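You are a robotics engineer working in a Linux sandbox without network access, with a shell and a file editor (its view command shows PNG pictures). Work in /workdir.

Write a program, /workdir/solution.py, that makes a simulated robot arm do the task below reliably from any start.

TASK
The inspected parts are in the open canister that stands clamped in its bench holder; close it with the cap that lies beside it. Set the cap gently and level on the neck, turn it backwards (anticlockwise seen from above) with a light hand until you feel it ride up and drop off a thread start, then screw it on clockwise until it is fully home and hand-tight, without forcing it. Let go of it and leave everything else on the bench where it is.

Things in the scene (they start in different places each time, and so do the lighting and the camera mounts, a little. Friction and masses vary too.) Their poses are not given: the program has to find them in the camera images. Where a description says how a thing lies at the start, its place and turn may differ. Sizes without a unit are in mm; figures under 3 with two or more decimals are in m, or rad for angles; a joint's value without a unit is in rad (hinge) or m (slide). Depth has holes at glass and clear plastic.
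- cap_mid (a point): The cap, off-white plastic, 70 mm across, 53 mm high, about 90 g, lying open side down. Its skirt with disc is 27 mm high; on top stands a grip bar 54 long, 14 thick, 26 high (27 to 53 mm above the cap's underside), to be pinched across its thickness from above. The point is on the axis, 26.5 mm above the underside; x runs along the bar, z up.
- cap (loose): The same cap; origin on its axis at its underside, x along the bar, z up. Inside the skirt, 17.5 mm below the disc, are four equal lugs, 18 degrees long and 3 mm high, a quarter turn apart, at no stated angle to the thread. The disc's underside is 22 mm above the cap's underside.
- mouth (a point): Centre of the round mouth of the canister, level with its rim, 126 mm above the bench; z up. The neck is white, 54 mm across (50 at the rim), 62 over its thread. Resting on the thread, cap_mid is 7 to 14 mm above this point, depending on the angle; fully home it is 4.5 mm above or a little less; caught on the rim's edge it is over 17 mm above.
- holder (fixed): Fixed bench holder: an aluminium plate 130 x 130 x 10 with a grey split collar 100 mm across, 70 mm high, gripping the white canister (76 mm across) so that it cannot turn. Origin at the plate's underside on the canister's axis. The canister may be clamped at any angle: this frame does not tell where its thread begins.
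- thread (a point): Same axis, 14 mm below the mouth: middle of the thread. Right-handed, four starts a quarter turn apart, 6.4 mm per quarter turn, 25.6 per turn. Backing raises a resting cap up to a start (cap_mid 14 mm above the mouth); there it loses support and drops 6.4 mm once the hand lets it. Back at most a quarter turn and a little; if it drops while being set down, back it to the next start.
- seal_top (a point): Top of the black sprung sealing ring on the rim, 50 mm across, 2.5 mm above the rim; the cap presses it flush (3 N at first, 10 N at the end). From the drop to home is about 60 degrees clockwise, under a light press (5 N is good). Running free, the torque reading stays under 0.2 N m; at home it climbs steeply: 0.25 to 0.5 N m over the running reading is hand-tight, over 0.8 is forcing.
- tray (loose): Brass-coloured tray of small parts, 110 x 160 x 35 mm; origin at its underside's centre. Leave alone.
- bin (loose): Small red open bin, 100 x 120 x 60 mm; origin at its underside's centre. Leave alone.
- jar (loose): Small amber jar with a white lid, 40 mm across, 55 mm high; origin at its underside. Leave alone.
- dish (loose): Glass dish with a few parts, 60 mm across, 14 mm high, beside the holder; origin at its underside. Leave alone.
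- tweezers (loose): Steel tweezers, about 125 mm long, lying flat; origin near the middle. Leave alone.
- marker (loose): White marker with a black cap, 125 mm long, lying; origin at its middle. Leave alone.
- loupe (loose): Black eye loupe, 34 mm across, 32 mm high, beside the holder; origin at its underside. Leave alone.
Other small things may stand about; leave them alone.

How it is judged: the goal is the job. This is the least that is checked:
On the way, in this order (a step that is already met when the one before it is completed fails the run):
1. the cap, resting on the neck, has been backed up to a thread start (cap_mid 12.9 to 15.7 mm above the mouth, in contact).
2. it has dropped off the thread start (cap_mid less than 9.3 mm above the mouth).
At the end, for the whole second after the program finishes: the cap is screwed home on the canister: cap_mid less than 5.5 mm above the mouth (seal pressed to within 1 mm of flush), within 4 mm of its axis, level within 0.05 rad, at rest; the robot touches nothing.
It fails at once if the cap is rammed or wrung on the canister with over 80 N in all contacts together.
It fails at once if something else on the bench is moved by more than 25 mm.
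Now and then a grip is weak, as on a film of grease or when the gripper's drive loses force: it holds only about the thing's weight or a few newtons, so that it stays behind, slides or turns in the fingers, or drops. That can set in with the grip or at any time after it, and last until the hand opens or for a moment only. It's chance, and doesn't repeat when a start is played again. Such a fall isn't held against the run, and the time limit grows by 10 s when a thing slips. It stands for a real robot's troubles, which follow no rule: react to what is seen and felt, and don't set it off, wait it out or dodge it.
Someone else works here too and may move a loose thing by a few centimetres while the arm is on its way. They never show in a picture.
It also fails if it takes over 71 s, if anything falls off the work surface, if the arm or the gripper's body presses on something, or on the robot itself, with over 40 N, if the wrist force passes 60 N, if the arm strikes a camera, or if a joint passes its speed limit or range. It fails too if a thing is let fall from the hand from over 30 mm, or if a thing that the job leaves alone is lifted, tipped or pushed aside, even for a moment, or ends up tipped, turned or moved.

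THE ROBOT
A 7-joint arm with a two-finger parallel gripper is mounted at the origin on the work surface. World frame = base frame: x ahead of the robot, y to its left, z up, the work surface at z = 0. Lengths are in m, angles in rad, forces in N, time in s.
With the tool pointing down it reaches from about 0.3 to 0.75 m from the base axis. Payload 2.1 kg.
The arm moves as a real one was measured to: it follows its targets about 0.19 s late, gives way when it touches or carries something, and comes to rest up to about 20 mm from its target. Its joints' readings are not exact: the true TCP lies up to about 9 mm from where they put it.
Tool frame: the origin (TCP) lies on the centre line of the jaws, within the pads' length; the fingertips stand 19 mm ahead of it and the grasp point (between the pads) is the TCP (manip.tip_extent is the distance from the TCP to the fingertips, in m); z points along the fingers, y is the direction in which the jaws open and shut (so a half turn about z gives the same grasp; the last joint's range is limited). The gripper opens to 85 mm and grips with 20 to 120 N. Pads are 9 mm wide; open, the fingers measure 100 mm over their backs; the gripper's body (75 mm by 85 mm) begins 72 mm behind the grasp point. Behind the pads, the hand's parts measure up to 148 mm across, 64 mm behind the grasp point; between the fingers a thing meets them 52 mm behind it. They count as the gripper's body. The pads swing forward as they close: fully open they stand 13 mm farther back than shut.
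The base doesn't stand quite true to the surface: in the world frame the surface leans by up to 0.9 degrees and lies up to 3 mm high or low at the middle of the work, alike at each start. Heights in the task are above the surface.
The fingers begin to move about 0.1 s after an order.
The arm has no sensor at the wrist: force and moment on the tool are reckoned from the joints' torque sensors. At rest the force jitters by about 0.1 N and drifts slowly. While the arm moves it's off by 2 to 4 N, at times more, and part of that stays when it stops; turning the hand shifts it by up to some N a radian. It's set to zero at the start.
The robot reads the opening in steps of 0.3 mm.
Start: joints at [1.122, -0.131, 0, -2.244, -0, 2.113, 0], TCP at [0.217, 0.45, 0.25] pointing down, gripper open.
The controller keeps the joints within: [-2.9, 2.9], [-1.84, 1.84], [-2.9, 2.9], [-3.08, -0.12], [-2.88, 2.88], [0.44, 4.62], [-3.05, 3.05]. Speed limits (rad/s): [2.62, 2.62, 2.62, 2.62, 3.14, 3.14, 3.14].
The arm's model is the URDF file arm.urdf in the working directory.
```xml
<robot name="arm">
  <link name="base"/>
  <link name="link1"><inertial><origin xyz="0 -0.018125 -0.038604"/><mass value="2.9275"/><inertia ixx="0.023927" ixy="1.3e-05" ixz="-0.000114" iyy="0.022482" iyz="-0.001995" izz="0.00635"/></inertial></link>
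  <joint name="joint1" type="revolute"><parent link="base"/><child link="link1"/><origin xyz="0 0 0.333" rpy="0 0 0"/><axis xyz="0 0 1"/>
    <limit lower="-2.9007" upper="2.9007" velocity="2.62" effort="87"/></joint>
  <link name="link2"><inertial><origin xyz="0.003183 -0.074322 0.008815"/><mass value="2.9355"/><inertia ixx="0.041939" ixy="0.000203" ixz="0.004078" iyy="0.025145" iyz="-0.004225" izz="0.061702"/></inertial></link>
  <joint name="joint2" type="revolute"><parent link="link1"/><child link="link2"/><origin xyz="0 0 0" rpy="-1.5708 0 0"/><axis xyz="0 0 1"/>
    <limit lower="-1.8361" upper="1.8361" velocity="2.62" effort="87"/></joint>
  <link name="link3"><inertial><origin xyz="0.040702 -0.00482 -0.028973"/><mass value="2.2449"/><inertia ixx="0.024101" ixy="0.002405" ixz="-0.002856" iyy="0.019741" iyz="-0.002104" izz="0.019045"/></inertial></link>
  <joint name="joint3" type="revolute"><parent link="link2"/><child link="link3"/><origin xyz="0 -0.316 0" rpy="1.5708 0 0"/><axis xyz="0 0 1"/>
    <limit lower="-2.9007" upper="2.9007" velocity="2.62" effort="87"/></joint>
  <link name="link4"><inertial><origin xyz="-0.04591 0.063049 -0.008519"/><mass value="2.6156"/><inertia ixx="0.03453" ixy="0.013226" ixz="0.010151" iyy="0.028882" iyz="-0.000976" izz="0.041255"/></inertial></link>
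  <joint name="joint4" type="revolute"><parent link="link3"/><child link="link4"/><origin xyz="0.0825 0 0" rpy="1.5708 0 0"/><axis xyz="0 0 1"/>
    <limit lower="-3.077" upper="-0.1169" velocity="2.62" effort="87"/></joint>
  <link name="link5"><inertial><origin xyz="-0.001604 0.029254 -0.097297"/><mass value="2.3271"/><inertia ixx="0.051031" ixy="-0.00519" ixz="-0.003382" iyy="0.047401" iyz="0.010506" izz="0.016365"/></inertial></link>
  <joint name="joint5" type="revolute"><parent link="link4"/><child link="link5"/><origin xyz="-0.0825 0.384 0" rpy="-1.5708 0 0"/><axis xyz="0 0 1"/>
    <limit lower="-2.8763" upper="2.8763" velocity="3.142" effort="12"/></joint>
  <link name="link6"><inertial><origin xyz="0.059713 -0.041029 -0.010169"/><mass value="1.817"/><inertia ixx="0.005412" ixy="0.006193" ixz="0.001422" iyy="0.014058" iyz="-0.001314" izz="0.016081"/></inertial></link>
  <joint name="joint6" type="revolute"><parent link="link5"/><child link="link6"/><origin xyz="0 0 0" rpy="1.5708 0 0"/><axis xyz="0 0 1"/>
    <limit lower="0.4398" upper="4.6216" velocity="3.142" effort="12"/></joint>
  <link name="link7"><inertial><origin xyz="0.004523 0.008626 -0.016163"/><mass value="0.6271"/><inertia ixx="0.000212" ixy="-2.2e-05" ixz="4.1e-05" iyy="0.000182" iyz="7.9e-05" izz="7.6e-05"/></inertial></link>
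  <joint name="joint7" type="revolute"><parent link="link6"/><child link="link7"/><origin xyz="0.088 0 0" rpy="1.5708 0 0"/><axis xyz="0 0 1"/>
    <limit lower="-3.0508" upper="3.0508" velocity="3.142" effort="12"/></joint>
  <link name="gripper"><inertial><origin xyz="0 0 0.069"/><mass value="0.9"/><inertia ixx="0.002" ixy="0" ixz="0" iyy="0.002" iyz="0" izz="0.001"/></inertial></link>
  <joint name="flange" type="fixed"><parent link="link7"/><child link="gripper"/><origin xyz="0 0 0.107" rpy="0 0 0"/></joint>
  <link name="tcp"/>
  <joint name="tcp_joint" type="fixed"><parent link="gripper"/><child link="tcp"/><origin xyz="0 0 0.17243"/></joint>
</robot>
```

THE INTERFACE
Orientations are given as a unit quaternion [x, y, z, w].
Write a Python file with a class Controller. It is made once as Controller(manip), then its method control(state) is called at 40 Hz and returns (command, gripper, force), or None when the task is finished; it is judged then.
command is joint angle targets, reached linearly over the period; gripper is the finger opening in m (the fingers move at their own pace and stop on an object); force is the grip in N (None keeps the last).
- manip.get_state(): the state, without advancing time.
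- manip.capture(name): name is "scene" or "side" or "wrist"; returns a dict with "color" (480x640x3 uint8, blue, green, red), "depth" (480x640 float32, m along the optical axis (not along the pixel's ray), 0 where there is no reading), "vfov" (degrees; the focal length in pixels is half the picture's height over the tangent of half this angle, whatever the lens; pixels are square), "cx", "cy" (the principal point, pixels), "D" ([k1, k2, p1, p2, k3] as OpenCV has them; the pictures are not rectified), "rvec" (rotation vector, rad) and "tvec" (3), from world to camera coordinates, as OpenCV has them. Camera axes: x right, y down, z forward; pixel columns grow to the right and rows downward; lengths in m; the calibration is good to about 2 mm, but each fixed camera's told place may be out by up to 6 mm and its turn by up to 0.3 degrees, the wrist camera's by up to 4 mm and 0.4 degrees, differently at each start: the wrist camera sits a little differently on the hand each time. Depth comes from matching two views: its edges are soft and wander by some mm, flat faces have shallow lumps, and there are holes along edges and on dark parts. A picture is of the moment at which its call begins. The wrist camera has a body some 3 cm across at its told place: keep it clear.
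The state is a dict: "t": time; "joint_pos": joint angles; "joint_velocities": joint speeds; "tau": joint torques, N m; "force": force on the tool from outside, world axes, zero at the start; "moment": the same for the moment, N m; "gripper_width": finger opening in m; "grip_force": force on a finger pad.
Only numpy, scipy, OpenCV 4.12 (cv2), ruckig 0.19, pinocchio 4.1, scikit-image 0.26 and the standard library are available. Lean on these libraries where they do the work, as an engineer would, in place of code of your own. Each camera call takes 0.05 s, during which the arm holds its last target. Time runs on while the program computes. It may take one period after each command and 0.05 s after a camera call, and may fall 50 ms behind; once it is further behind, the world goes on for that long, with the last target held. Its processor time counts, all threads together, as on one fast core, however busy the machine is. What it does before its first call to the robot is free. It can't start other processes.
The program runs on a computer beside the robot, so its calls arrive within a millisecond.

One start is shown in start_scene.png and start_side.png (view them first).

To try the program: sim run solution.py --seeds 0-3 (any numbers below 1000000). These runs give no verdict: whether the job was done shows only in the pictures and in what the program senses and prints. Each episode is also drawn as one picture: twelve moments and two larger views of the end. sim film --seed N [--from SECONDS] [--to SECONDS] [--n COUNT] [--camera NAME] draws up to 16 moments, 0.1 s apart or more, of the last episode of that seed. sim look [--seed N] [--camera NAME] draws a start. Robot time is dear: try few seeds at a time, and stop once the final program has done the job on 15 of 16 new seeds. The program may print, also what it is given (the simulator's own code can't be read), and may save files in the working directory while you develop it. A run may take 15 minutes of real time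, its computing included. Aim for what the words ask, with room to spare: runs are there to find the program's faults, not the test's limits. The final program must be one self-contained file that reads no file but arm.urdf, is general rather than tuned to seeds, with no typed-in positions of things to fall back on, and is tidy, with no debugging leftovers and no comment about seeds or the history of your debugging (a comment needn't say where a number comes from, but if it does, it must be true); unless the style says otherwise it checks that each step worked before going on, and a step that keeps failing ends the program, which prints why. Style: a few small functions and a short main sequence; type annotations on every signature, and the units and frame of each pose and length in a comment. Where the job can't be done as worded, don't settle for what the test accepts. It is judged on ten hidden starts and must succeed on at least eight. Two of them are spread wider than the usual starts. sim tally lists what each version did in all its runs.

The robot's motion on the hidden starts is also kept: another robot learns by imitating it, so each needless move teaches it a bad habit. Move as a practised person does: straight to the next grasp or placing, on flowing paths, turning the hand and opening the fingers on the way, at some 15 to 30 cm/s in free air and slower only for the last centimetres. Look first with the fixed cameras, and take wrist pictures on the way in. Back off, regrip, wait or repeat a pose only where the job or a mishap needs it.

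View /workdir/start_scene.png

View /workdir/start_side.png

```bash
cd /workdir; ls -la; sim --help; sim run --help; sim look --help; sim film --help; nproc; python3 -V
```

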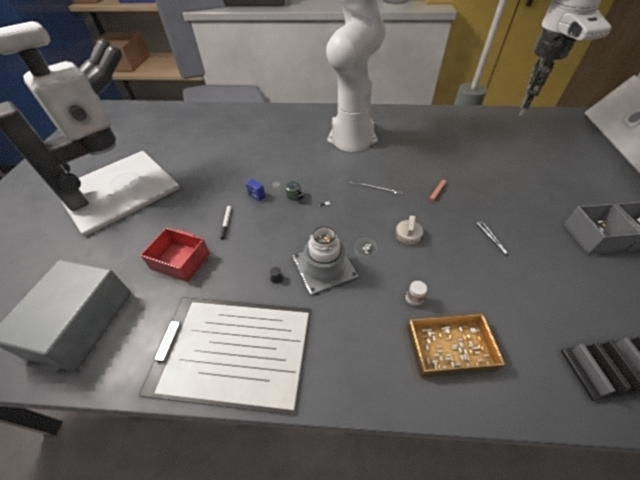

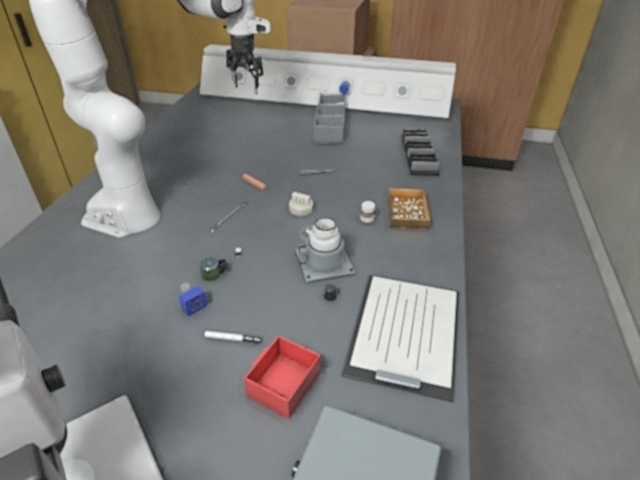

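```text
total 780
drwxr-xr-x  3 agent agent   4096 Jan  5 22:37 .
drwxr-xr-x 23 root  root    4096 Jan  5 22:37 ..
-rw-r--r--  1 agent agent   3549 Jan  1  1970 arm.urdf
drwxr-xr-x  2 agent agent   4096 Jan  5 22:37 pics
-rw-r--r--  1 agent agent 390886 Jan  1  1970 start_scene.png
-rw-r--r--  1 agent agent 387866 Jan  1  1970 start_side.png
usage: sim [-h] {run,look,film,tally} ...

positional arguments:
  {run,look,film,tally}

options:
  -h, --help            show this help message and exit
usage: sim run [-h] [--seeds SEEDS] [--film] program

positional arguments:
  program

options:
  -h, --help     show this help message and exit
  --seeds SEEDS
  --film
usage: sim look [-h] [--seed SEED] [--camera CAMERA]

options:
  -h, --help       show this help message and exit
  --seed SEED
  --camera CAMERA
usage: sim film [-h] [--seed SEED] [--from START] [--to STOP] [--n N]
                [--camera CAMERA]

options:
  -h, --help       show this help message and exit
  --seed SEED
  --from START
  --to STOP
  --n N
  --camera CAMERA
4
Python 3.13.15
```

```bash
cd /workdir; mkdir -p dev data; cat > dev/cap.py <<'E'
import pickle, os, numpy as np
class Controller:
    def __init__(s, m):
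        s.m=m
        print([a for a in dir(m) if not a.startswith('_')], m.tip_extent)
        d={n:m.capture(n) for n in ('scene','side','wrist')}
        d['state']=m.get_state()
        k='%.5f'%d['scene']['tvec'][0]
        print(k, d['state'])
        for n in ('scene','side','wrist'): print(n,{a:b for a,b in d[n].items() if a not in('color','depth')})
        pickle.dump(d,open('data/s_%s.pkl'%k,'wb'))
    def control(s, st): return None
E
time sim run dev/cap.py --seeds 0-7; ls data pics
```

```text
seed 0: ran (1.45 s)
  peaks (forces smoothed over 0.04 s; joint_speed as a share of its limit): {'wrist_N': 0.03, 'joint_speed': 0.0}
  printed:
    ['PlanningError', 'capture', 'get_state', 'tip_extent'] 0.019
    0.13391 {'t': 0.15, 'joint_pos': array([ 1.12199853e+00, -1.28839801e-01, -7.17995427e-07, -2.24336435e+00,
            9.77674246e-07,  2.11275016e+00, -1.25345119e-06]), 'joint_velocities': array([ 0.00107068,  0.00160789, -0.00136116,  0.0009503 ,  0.00349445,
            0.00095927,  0.00022064]), 'tau': array([  0.03991388, -26.47967559,  -0.08636704,  23.34671741,
             0.68892024,   2.432686  ,  -0.07457709]), 'force': array([-0.01035368,  0.05183986, -0.04017669]), 'moment': array([ 2.40179328e-05, -9.31520592e-03, -2.12439439e-03]), 'grip_force': 0.0, 'gripper_width': 0.085424}
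    scene {'vfov': 74.0, 'cx': 321.23428011175594, 'cy': 243.45336651469307, 'D': array([-0.00356569,  0.        ,  0.        ,  0.        ,  0.        ]), 'rvec': array([ 1.72638669,  1.89464957, -0.71854706]), 'tvec': array([ 0.13390572, -0.3545314 ,  1.21003165])}
    side {'vfov': 54.752085237349995, 'cx': 317.37267618533053, 'cy': 241.93261461616936, 'D': array([-0.00875704,  0.        ,  0.        ,  0.        ,  0.        ]), 'rvec': array([ 2.24070413,  0.24000287, -0.10959315]), 'tvec': array([-0.54885682, -0.05567105,  1.36579683])}
    wrist {'vfov': 66.69424763406508, 'cx': 319.0012689976014, 'cy': 236.6655252383885, 'D': array([-0.04033769,  0.        ,  0.        ,  0.        ,  0.        ]), 'rvec': array([-0.68176953, -2.98150594, -0.39783564]), 'tvec': array([ 0.01209398, -0.51565872,  0.27630059])}
seed 1: ran (1.45 s)
  peaks (forces smoothed over 0.04 s; joint_speed as a share of its limit): {'wrist_N': 0.03, 'joint_speed': 0.0}
  printed:
    ['PlanningError', 'capture', 'get_state', 'tip_extent'] 0.019
    0.08988 {'t': 0.15, 'joint_pos': array([ 1.12200141e+00, -1.28840968e-01, -3.19806461e-06, -2.24335126e+00,
           -4.08024988e-07,  2.11274992e+00, -4.48793186e-06]), 'joint_velocities': array([-0.00212168,  0.00076634, -0.0016788 , -0.00303034, -0.00131267,
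           -0.00092228,  0.00073305]), 'tau': array([ 1.78625249e-02, -2.64844785e+01, -9.61686199e-02,  2.33531873e+01,
            6.89267994e-01,  2.43452284e+00, -6.91047912e-02]), 'force': array([ 0.05834466, -0.01139998,  0.00409335]), 'moment': array([-0.00158838, -0.00356396, -0.00624312]), 'grip_force': 0.0, 'gripper_width': 0.085424}
    scene {'vfov': 74.0, 'cx': 321.23428011175594, 'cy': 243.45336651469307, 'D': array([-0.00356569,  0.        ,  0.        ,  0.        ,  0.        ]), 'rvec': array([ 1.75732686,  1.81479841, -0.71736036]), 'tvec': array([ 0.08988386, -0.35171891,  1.19740007])}
    side {'vfov': 54.752085237349995, 'cx': 317.37267618533053, 'cy': 241.93261461616936, 'D': array([-0.00875704,  0.        ,  0.        ,  0.        ,  0.        ]), 'rvec': array([ 2.25842046,  0.19997213, -0.12969592]), 'tvec': array([-0.55129198, -0.03241997,  1.36392264])}
    wrist {'vfov': 66.69424763406508, 'cx': 319.0012689976014, 'cy': 236.6655252383885, 'D': array([-0.04033769,  0.        ,  0.        ,  0.        ,  0.        ]), 'rvec': array([-0.68176953, -2.98150594, -0.39783564]), 'tvec': array([ 0.0120949 , -0.51565836,  0.27629957])}
seed 2: ran (1.45 s)
  peaks (forces smoothed over 0.04 s; joint_speed as a share of its limit): {'wrist_N': 0.03, 'joint_speed': 0.0}
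  printed:
    ['PlanningError', 'capture', 'get_state', 'tip_extent'] 0.019
    0.15919 {'t': 0.15, 'joint_pos': array([ 1.12200680e+00, -1.28838175e-01,  3.46632569e-06, -2.24336441e+00,
           -7.73652212e-06,  2.11273961e+00, -2.15255267e-06]), 'joint_velocities': array([ 0.00169806, -0.00106161,  0.00240517, -0.00117634, -0.00077838,
            0.00268735,  0.00328908]), 'tau': array([  0.03916065, -26.49906449,  -0.08602841,  23.36148625,
             0.69546446,   2.43284946,  -0.07052893]), 'force': array([-0.04615792,  0.00535858,  0.01552912]), 'moment': array([ 0.00883265, -0.00307794, -0.01149864]), 'grip_force': 0.0, 'gripper_width': 0.085424}
    scene {'vfov': 74.0, 'cx': 321.23428011175594, 'cy': 243.45336651469307, 'D': array([-0.00356569,  0.        ,  0.        ,  0.        ,  0.        ]), 'rvec': array([ 1.71961192,  1.89973602, -0.75638118]), 'tvec': array([ 0.15919145, -0.36221403,  1.21392473])}
    side {'vfov': 54.752085237349995, 'cx': 317.37267618533053, 'cy': 241.93261461616936, 'D': array([-0.00875704,  0.        ,  0.        ,  0.        ,  0.        ]), 'rvec': array([ 2.28235726,  0.23819367, -0.09663138]), 'tvec': array([-0.56055681, -0.07211118,  1.36716069])}
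    wrist {'vfov': 66.69424763406508, 'cx': 319.0012689976014, 'cy': 236.6655252383885, 'D': array([-0.04033769,  0.        ,  0.        ,  0.        ,  0.        ]), 'rvec': array([-0.68176953, -2.98150594, -0.39783564]), 'tvec': array([ 0.01209961, -0.51565643,  0.27629701])}
seed 3: ran (1.45 s)
  peaks (forces smoothed over 0.04 s; joint_speed as a share of its limit): {'wrist_N': 0.03, 'joint_speed': 0.0}
  printed:
    ['PlanningError', 'capture', 'get_state', 'tip_extent'] 0.019
    0.14287 {'t': 0.15, 'joint_pos': array([ 1.12199683e+00, -1.28835896e-01,  1.86390681e-06, -2.24335921e+00,
            6.50181024e-06,  2.11274974e+00, -5.66158322e-06]), 'joint_velocities': array([ 0.00106535,  0.00156924,  0.00105928, -0.00026706,  0.00077326,
            0.0020228 , -0.0019128 ]), 'tau': array([ 2.04051815e-02, -2.64808882e+01, -1.03431515e-01,  2.33548625e+01,
            6.92019999e-01,  2.42901194e+00, -7.19991544e-02]), 'force': array([ 0.00282523, -0.03377938, -0.08633238]), 'moment': array([-0.00646534, -0.01055419,  0.00914037]), 'grip_force': 0.0, 'gripper_width': 0.085424}
    scene {'vfov': 74.0, 'cx': 321.23428011175594, 'cy': 243.45336651469307, 'D': array([-0.00356569,  0.        ,  0.        ,  0.        ,  0.        ]), 'rvec': array([ 1.73585063,  1.87851783, -0.7355983 ]), 'tvec': array([ 0.14287407, -0.36580368,  1.21537863])}
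    side {'vfov': 54.752085237349995, 'cx': 317.37267618533053, 'cy': 241.93261461616936, 'D': array([-0.00875704,  0.        ,  0.        ,  0.        ,  0.        ]), 'rvec': array([ 2.25211267,  0.23769472, -0.10753776]), 'tvec': array([-0.53652208, -0.05166311,  1.3431834 ])}
    wrist {'vfov': 66.69424763406508, 'cx': 319.0012689976014, 'cy': 236.6655252383885, 'D': array([-0.04033769,  0.        ,  0.        ,  0.        ,  0.        ]), 'rvec': array([-0.68176953, -2.98150594, -0.39783564]), 'tvec': array([ 0.01209583, -0.51565792,  0.27630036])}
seed 4: ran (1.45 s)
  peaks (forces smoothed over 0.04 s; joint_speed as a share of its limit): {'wrist_N': 0.03, 'joint_speed': 0.0}
  printed:
    ['PlanningError', 'capture', 'get_state', 'tip_extent'] 0.019
    0.10706 {'t': 0.15, 'joint_pos': array([ 1.12200365e+00, -1.28837910e-01, -5.54097449e-06, -2.24335971e+00,
            1.53591519e-06,  2.11274475e+00,  4.35945683e-06]), 'joint_velocities': array([-0.00230929,  0.00129747, -0.00060911, -0.00118911,  0.00011865,
           -0.00283429,  0.00108289]), 'tau': array([  0.04538498, -26.4773898 ,  -0.08096456,  23.3396474 ,
             0.69685473,   2.42760674,  -0.06607376]), 'force': array([ 0.09322922, -0.03008992,  0.0911063 ]), 'moment': array([-0.01075312, -0.00019912, -0.00284095]), 'grip_force': 0.0, 'gripper_width': 0.085424}
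    scene {'vfov': 74.0, 'cx': 321.23428011175594, 'cy': 243.45336651469307, 'D': array([-0.00356569,  0.        ,  0.        ,  0.        ,  0.        ]), 'rvec': array([ 1.72360335,  1.84555605, -0.75942801]), 'tvec': array([ 0.10706446, -0.32531377,  1.22742051])}
    side {'vfov': 54.752085237349995, 'cx': 317.37267618533053, 'cy': 241.93261461616936, 'D': array([-0.00875704,  0.        ,  0.        ,  0.        ,  0.        ]), 'rvec': array([ 2.24210144,  0.2830867 , -0.13804075]), 'tvec': array([-0.51000781, -0.06103795,  1.41493413])}
    wrist {'vfov': 66.69424763406508, 'cx': 319.0012689976014, 'cy': 236.6655252383885, 'D': array([-0.04033769,  0.        ,  0.        ,  0.        ,  0.        ]), 'rvec': array([-0.68176953, -2.98150594, -0.39783564]), 'tvec': array([ 0.01209363, -0.51565893,  0.27629956])}
seed 5: ran (1.45 s)
  peaks (forces smoothed over 0.04 s; joint_speed as a share of its limit): {'wrist_N': 0.03, 'joint_speed': 0.0}
  printed:
    ['PlanningError', 'capture', 'get_state', 'tip_extent'] 0.019
    0.14257 {'t': 0.15, 'joint_pos': array([ 1.12200159e+00, -1.28841461e-01,  1.02836365e-06, -2.24335736e+00,
           -2.86053562e-06,  2.11274860e+00,  2.85036612e-07]), 'joint_velocities': array([ 0.00181119,  0.00355595, -0.00224143, -0.00136915,  0.00034775,
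           -0.00165792, -0.00130845]), 'tau': array([  0.03509044, -26.48765905,  -0.09798934,  23.35568773,
             0.6921618 ,   2.43998487,  -0.05867258]), 'force': array([-0.1202362 , -0.12281354,  0.06777895]), 'moment': array([ 0.0035883 , -0.00413286,  0.00599316]), 'grip_force': 0.0, 'gripper_width': 0.085424}
    scene {'vfov': 74.0, 'cx': 321.23428011175594, 'cy': 243.45336651469307, 'D': array([-0.00356569,  0.        ,  0.        ,  0.        ,  0.        ]), 'rvec': array([ 1.7154248 ,  1.88991769, -0.71799974]), 'tvec': array([ 0.14256623, -0.35692093,  1.20661168])}
    side {'vfov': 54.752085237349995, 'cx': 317.37267618533053, 'cy': 241.93261461616936, 'D': array([-0.00875704,  0.        ,  0.        ,  0.        ,  0.        ]), 'rvec': array([ 2.24731303,  0.19644211, -0.12487991]), 'tvec': array([-0.54055025, -0.01329922,  1.36478548])}
    wrist {'vfov': 66.69424763406508, 'cx': 319.0012689976014, 'cy': 236.6655252383885, 'D': array([-0.04033769,  0.        ,  0.        ,  0.        ,  0.        ]), 'rvec': array([-0.68176953, -2.98150594, -0.39783564]), 'tvec': array([ 0.01209916, -0.51565658,  0.27629783])}
seed 6: ran (1.45 s)
  peaks (forces smoothed over 0.04 s; joint_speed as a share of its limit): {'wrist_N': 0.03, 'joint_speed': 0.0}
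  printed:
    ['PlanningError', 'capture', 'get_state', 'tip_extent'] 0.019
    0.10448 {'t': 0.15, 'joint_pos': array([ 1.12199662e+00, -1.28844574e-01,  7.55436031e-06, -2.24336002e+00,
            9.25823880e-06,  2.11274819e+00, -1.93815526e-06]), 'joint_velocities': array([-0.00271965,  0.00108494,  0.00022412, -0.00150801, -0.00098904,
            0.00810621,  0.00226397]), 'tau': array([  0.03861914, -26.4773776 ,  -0.07415181,  23.34303466,
             0.69317638,   2.43238842,  -0.06521014]), 'force': array([ 0.08504197,  0.01026251, -0.08555267]), 'moment': array([0.00613249, 0.00459532, 0.0082726 ]), 'grip_force': 0.0, 'gripper_width': 0.085424}
    scene {'vfov': 74.0, 'cx': 321.23428011175594, 'cy': 243.45336651469307, 'D': array([-0.00356569,  0.        ,  0.        ,  0.        ,  0.        ]), 'rvec': array([ 1.75529154,  1.85491883, -0.71430289]), 'tvec': array([ 0.10448438, -0.35674379,  1.20981264])}
    side {'vfov': 54.752085237349995, 'cx': 317.37267618533053, 'cy': 241.93261461616936, 'D': array([-0.00875704,  0.        ,  0.        ,  0.        ,  0.        ]), 'rvec': array([ 2.2302749 ,  0.28316078, -0.10742673]), 'tvec': array([-0.52932634, -0.05515711,  1.38107308])}
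    wrist {'vfov': 66.69424763406508, 'cx': 319.0012689976014, 'cy': 236.6655252383885, 'D': array([-0.04033769,  0.        ,  0.        ,  0.        ,  0.        ]), 'rvec': array([-0.68176953, -2.98150594, -0.39783564]), 'tvec': array([ 0.01209494, -0.51565832,  0.27630011])}
seed 7: ran (1.45 s)
  peaks (forces smoothed over 0.04 s; joint_speed as a share of its limit): {'wrist_N': 0.03, 'joint_speed': 0.0}
  printed:
    ['PlanningError', 'capture', 'get_state', 'tip_extent'] 0.019
    0.13364 {'t': 0.15, 'joint_pos': array([ 1.12199652e+00, -1.28847650e-01, -5.76941343e-06, -2.24335450e+00,
            3.52612302e-06,  2.11274601e+00,  4.59026067e-07]), 'joint_velocities': array([ 1.65488472e-03,  1.55673333e-03, -1.18675909e-03, -1.79289955e-03,
            6.10561075e-04, -1.44594101e-05, -1.01323806e-03]), 'tau': array([ 1.26150105e-02, -2.64780992e+01, -1.07901930e-01,  2.33368038e+01,
            6.90611350e-01,  2.42925850e+00, -6.54451952e-02]), 'force': array([-0.06259166, -0.01709211, -0.12968291]), 'moment': array([ 0.0065798 , -0.00913861,  0.00081795]), 'grip_force': 0.0, 'gripper_width': 0.085424}
    scene {'vfov': 74.0, 'cx': 321.23428011175594, 'cy': 243.45336651469307, 'D': array([-0.00356569,  0.        ,  0.        ,  0.        ,  0.        ]), 'rvec': array([ 1.75613502,  1.8519991 , -0.74562078]), 'tvec': array([ 0.1336372 , -0.35854064,  1.18300852])}
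    side {'vfov': 54.752085237349995, 'cx': 317.37267618533053, 'cy': 241.93261461616936, 'D': array([-0.00875704,  0.        ,  0.        ,  0.        ,  0.        ]), 'rvec': array([ 2.25767413,  0.19679111, -0.12940929]), 'tvec': array([-0.53186331, -0.03497628,  1.37829205])}
    wrist {'vfov': 66.69424763406508, 'cx': 319.0012689976014, 'cy': 236.6655252383885, 'D': array([-0.04033769,  0.        ,  0.        ,  0.        ,  0.        ]), 'rvec': array([-0.68176953, -2.98150594, -0.39783564]), 'tvec': array([ 0.01209402, -0.51565872,  0.27630024])}
8 run
data:
s_0.08988.pkl
s_0.10448.pkl
s_0.10706.pkl
s_0.13364.pkl
s_0.13391.pkl
s_0.14257.pkl
s_0.14287.pkl
s_0.15919.pkl

pics:

real	0m10.876s
user	0m0.033s
sys	0m0.004s
```

```bash
cd /workdir; cat > dev/v.py <<'E'
import pickle,glob,cv2,numpy as np
def cloud(c):
    f=240/np.tan(np.radians(c['vfov'])/2);K=np.array([[f,0,c['cx']],[0,f,c['cy']],[0,0,1]])
    v,u=np.nonzero(c['depth']>0);d=c['depth'][v,u]
    n=cv2.undistortPoints(np.stack([u,v],1).astype(np.float32)[:,None],K,c['D'])[:,0]
    R=cv2.Rodrigues(c['rvec'])[0]
    return (np.c_[n*d[:,None],d]-c['tvec'])@R, c['color'][v,u]
def hmap(P,x0,x1,y0,y1,res,zmax=.15,zmin=-.01):
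    H=np.full((int((x1-x0)/res),int((y1-y0)/res)),-1.)
    i=np.floor((P[:,0]-x0)/res).astype(int);j=np.floor((P[:,1]-y0)/res).astype(int)
    ok=(i>=0)&(j>=0)&(i<H.shape[0])&(j<H.shape[1])&(P[:,2]<zmax+.05)
    np.maximum.at(H,(i[ok],j[ok]),P[ok,2])
    im=cv2.applyColorMap(np.clip((H-zmin)/(zmax-zmin)*255,0,255).astype(np.uint8),cv2.COLORMAP_TURBO);im[H==-1]=0
    return im
if __name__=='__main__':
    fs=sorted(glob.glob('data/s_*'));D=[pickle.load(open(f,'rb')) for f in fs]
    cv2.imwrite('pics/a.png',np.vstack([np.hstack([d['scene']['color'] for d in D[i:i+2]]) for i in (0,2,4,6)]))
    d=D[0]
    ims=[cv2.resize(hmap(cloud(d[n])[0],.1,.85,-.5,.5,.004),(640,480),interpolation=0) for n in('scene','side')]
    w=d['wrist']
    cv2.imwrite('pics/b.png',np.vstack([np.hstack(ims),np.hstack([w['color'],cv2.applyColorMap((w['depth']*400).clip(0,255).astype(np.uint8),cv2.COLORMAP_TURBO)])]))
    for n in('scene','side','wrist'):
        R=cv2.Rodrigues(d[n]['rvec'])[0];print(n,-R.T@d[n]['tvec'])
    import pinocchio as pin
    m=pin.buildModelFromUrdf('arm.urdf');da=m.createData();pin.framesForwardKinematics(m,da,d['state']['joint_pos']);T=da.oMf[m.getFrameId('tcp')]
    print(T,T.inverse()*pin.SE3(R,w['tvec']).inverse())
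E
python3 dev/v.py
```

View /workdir/pics/a.png

View /workdir/pics/b.png

```text
scene [ 1.07698953 -0.05403907  0.63460663]
side [ 0.76378242 -0.94301544  0.83223624]
wrist [0.19622222 0.37755903 0.40166816]
  R =
    0.433877     0.900972 -0.000770414
     0.90097    -0.433878  -0.00158286
 -0.00176037 -7.35513e-06    -0.999998
  p = 0.216949  0.45051 0.249349
   R =
  0.0005999    0.964644    0.263557
  -0.999999 0.000987085 -0.00133666
-0.00154956   -0.263556    0.964643
  p = -0.0749879  0.0129763  -0.152187
```

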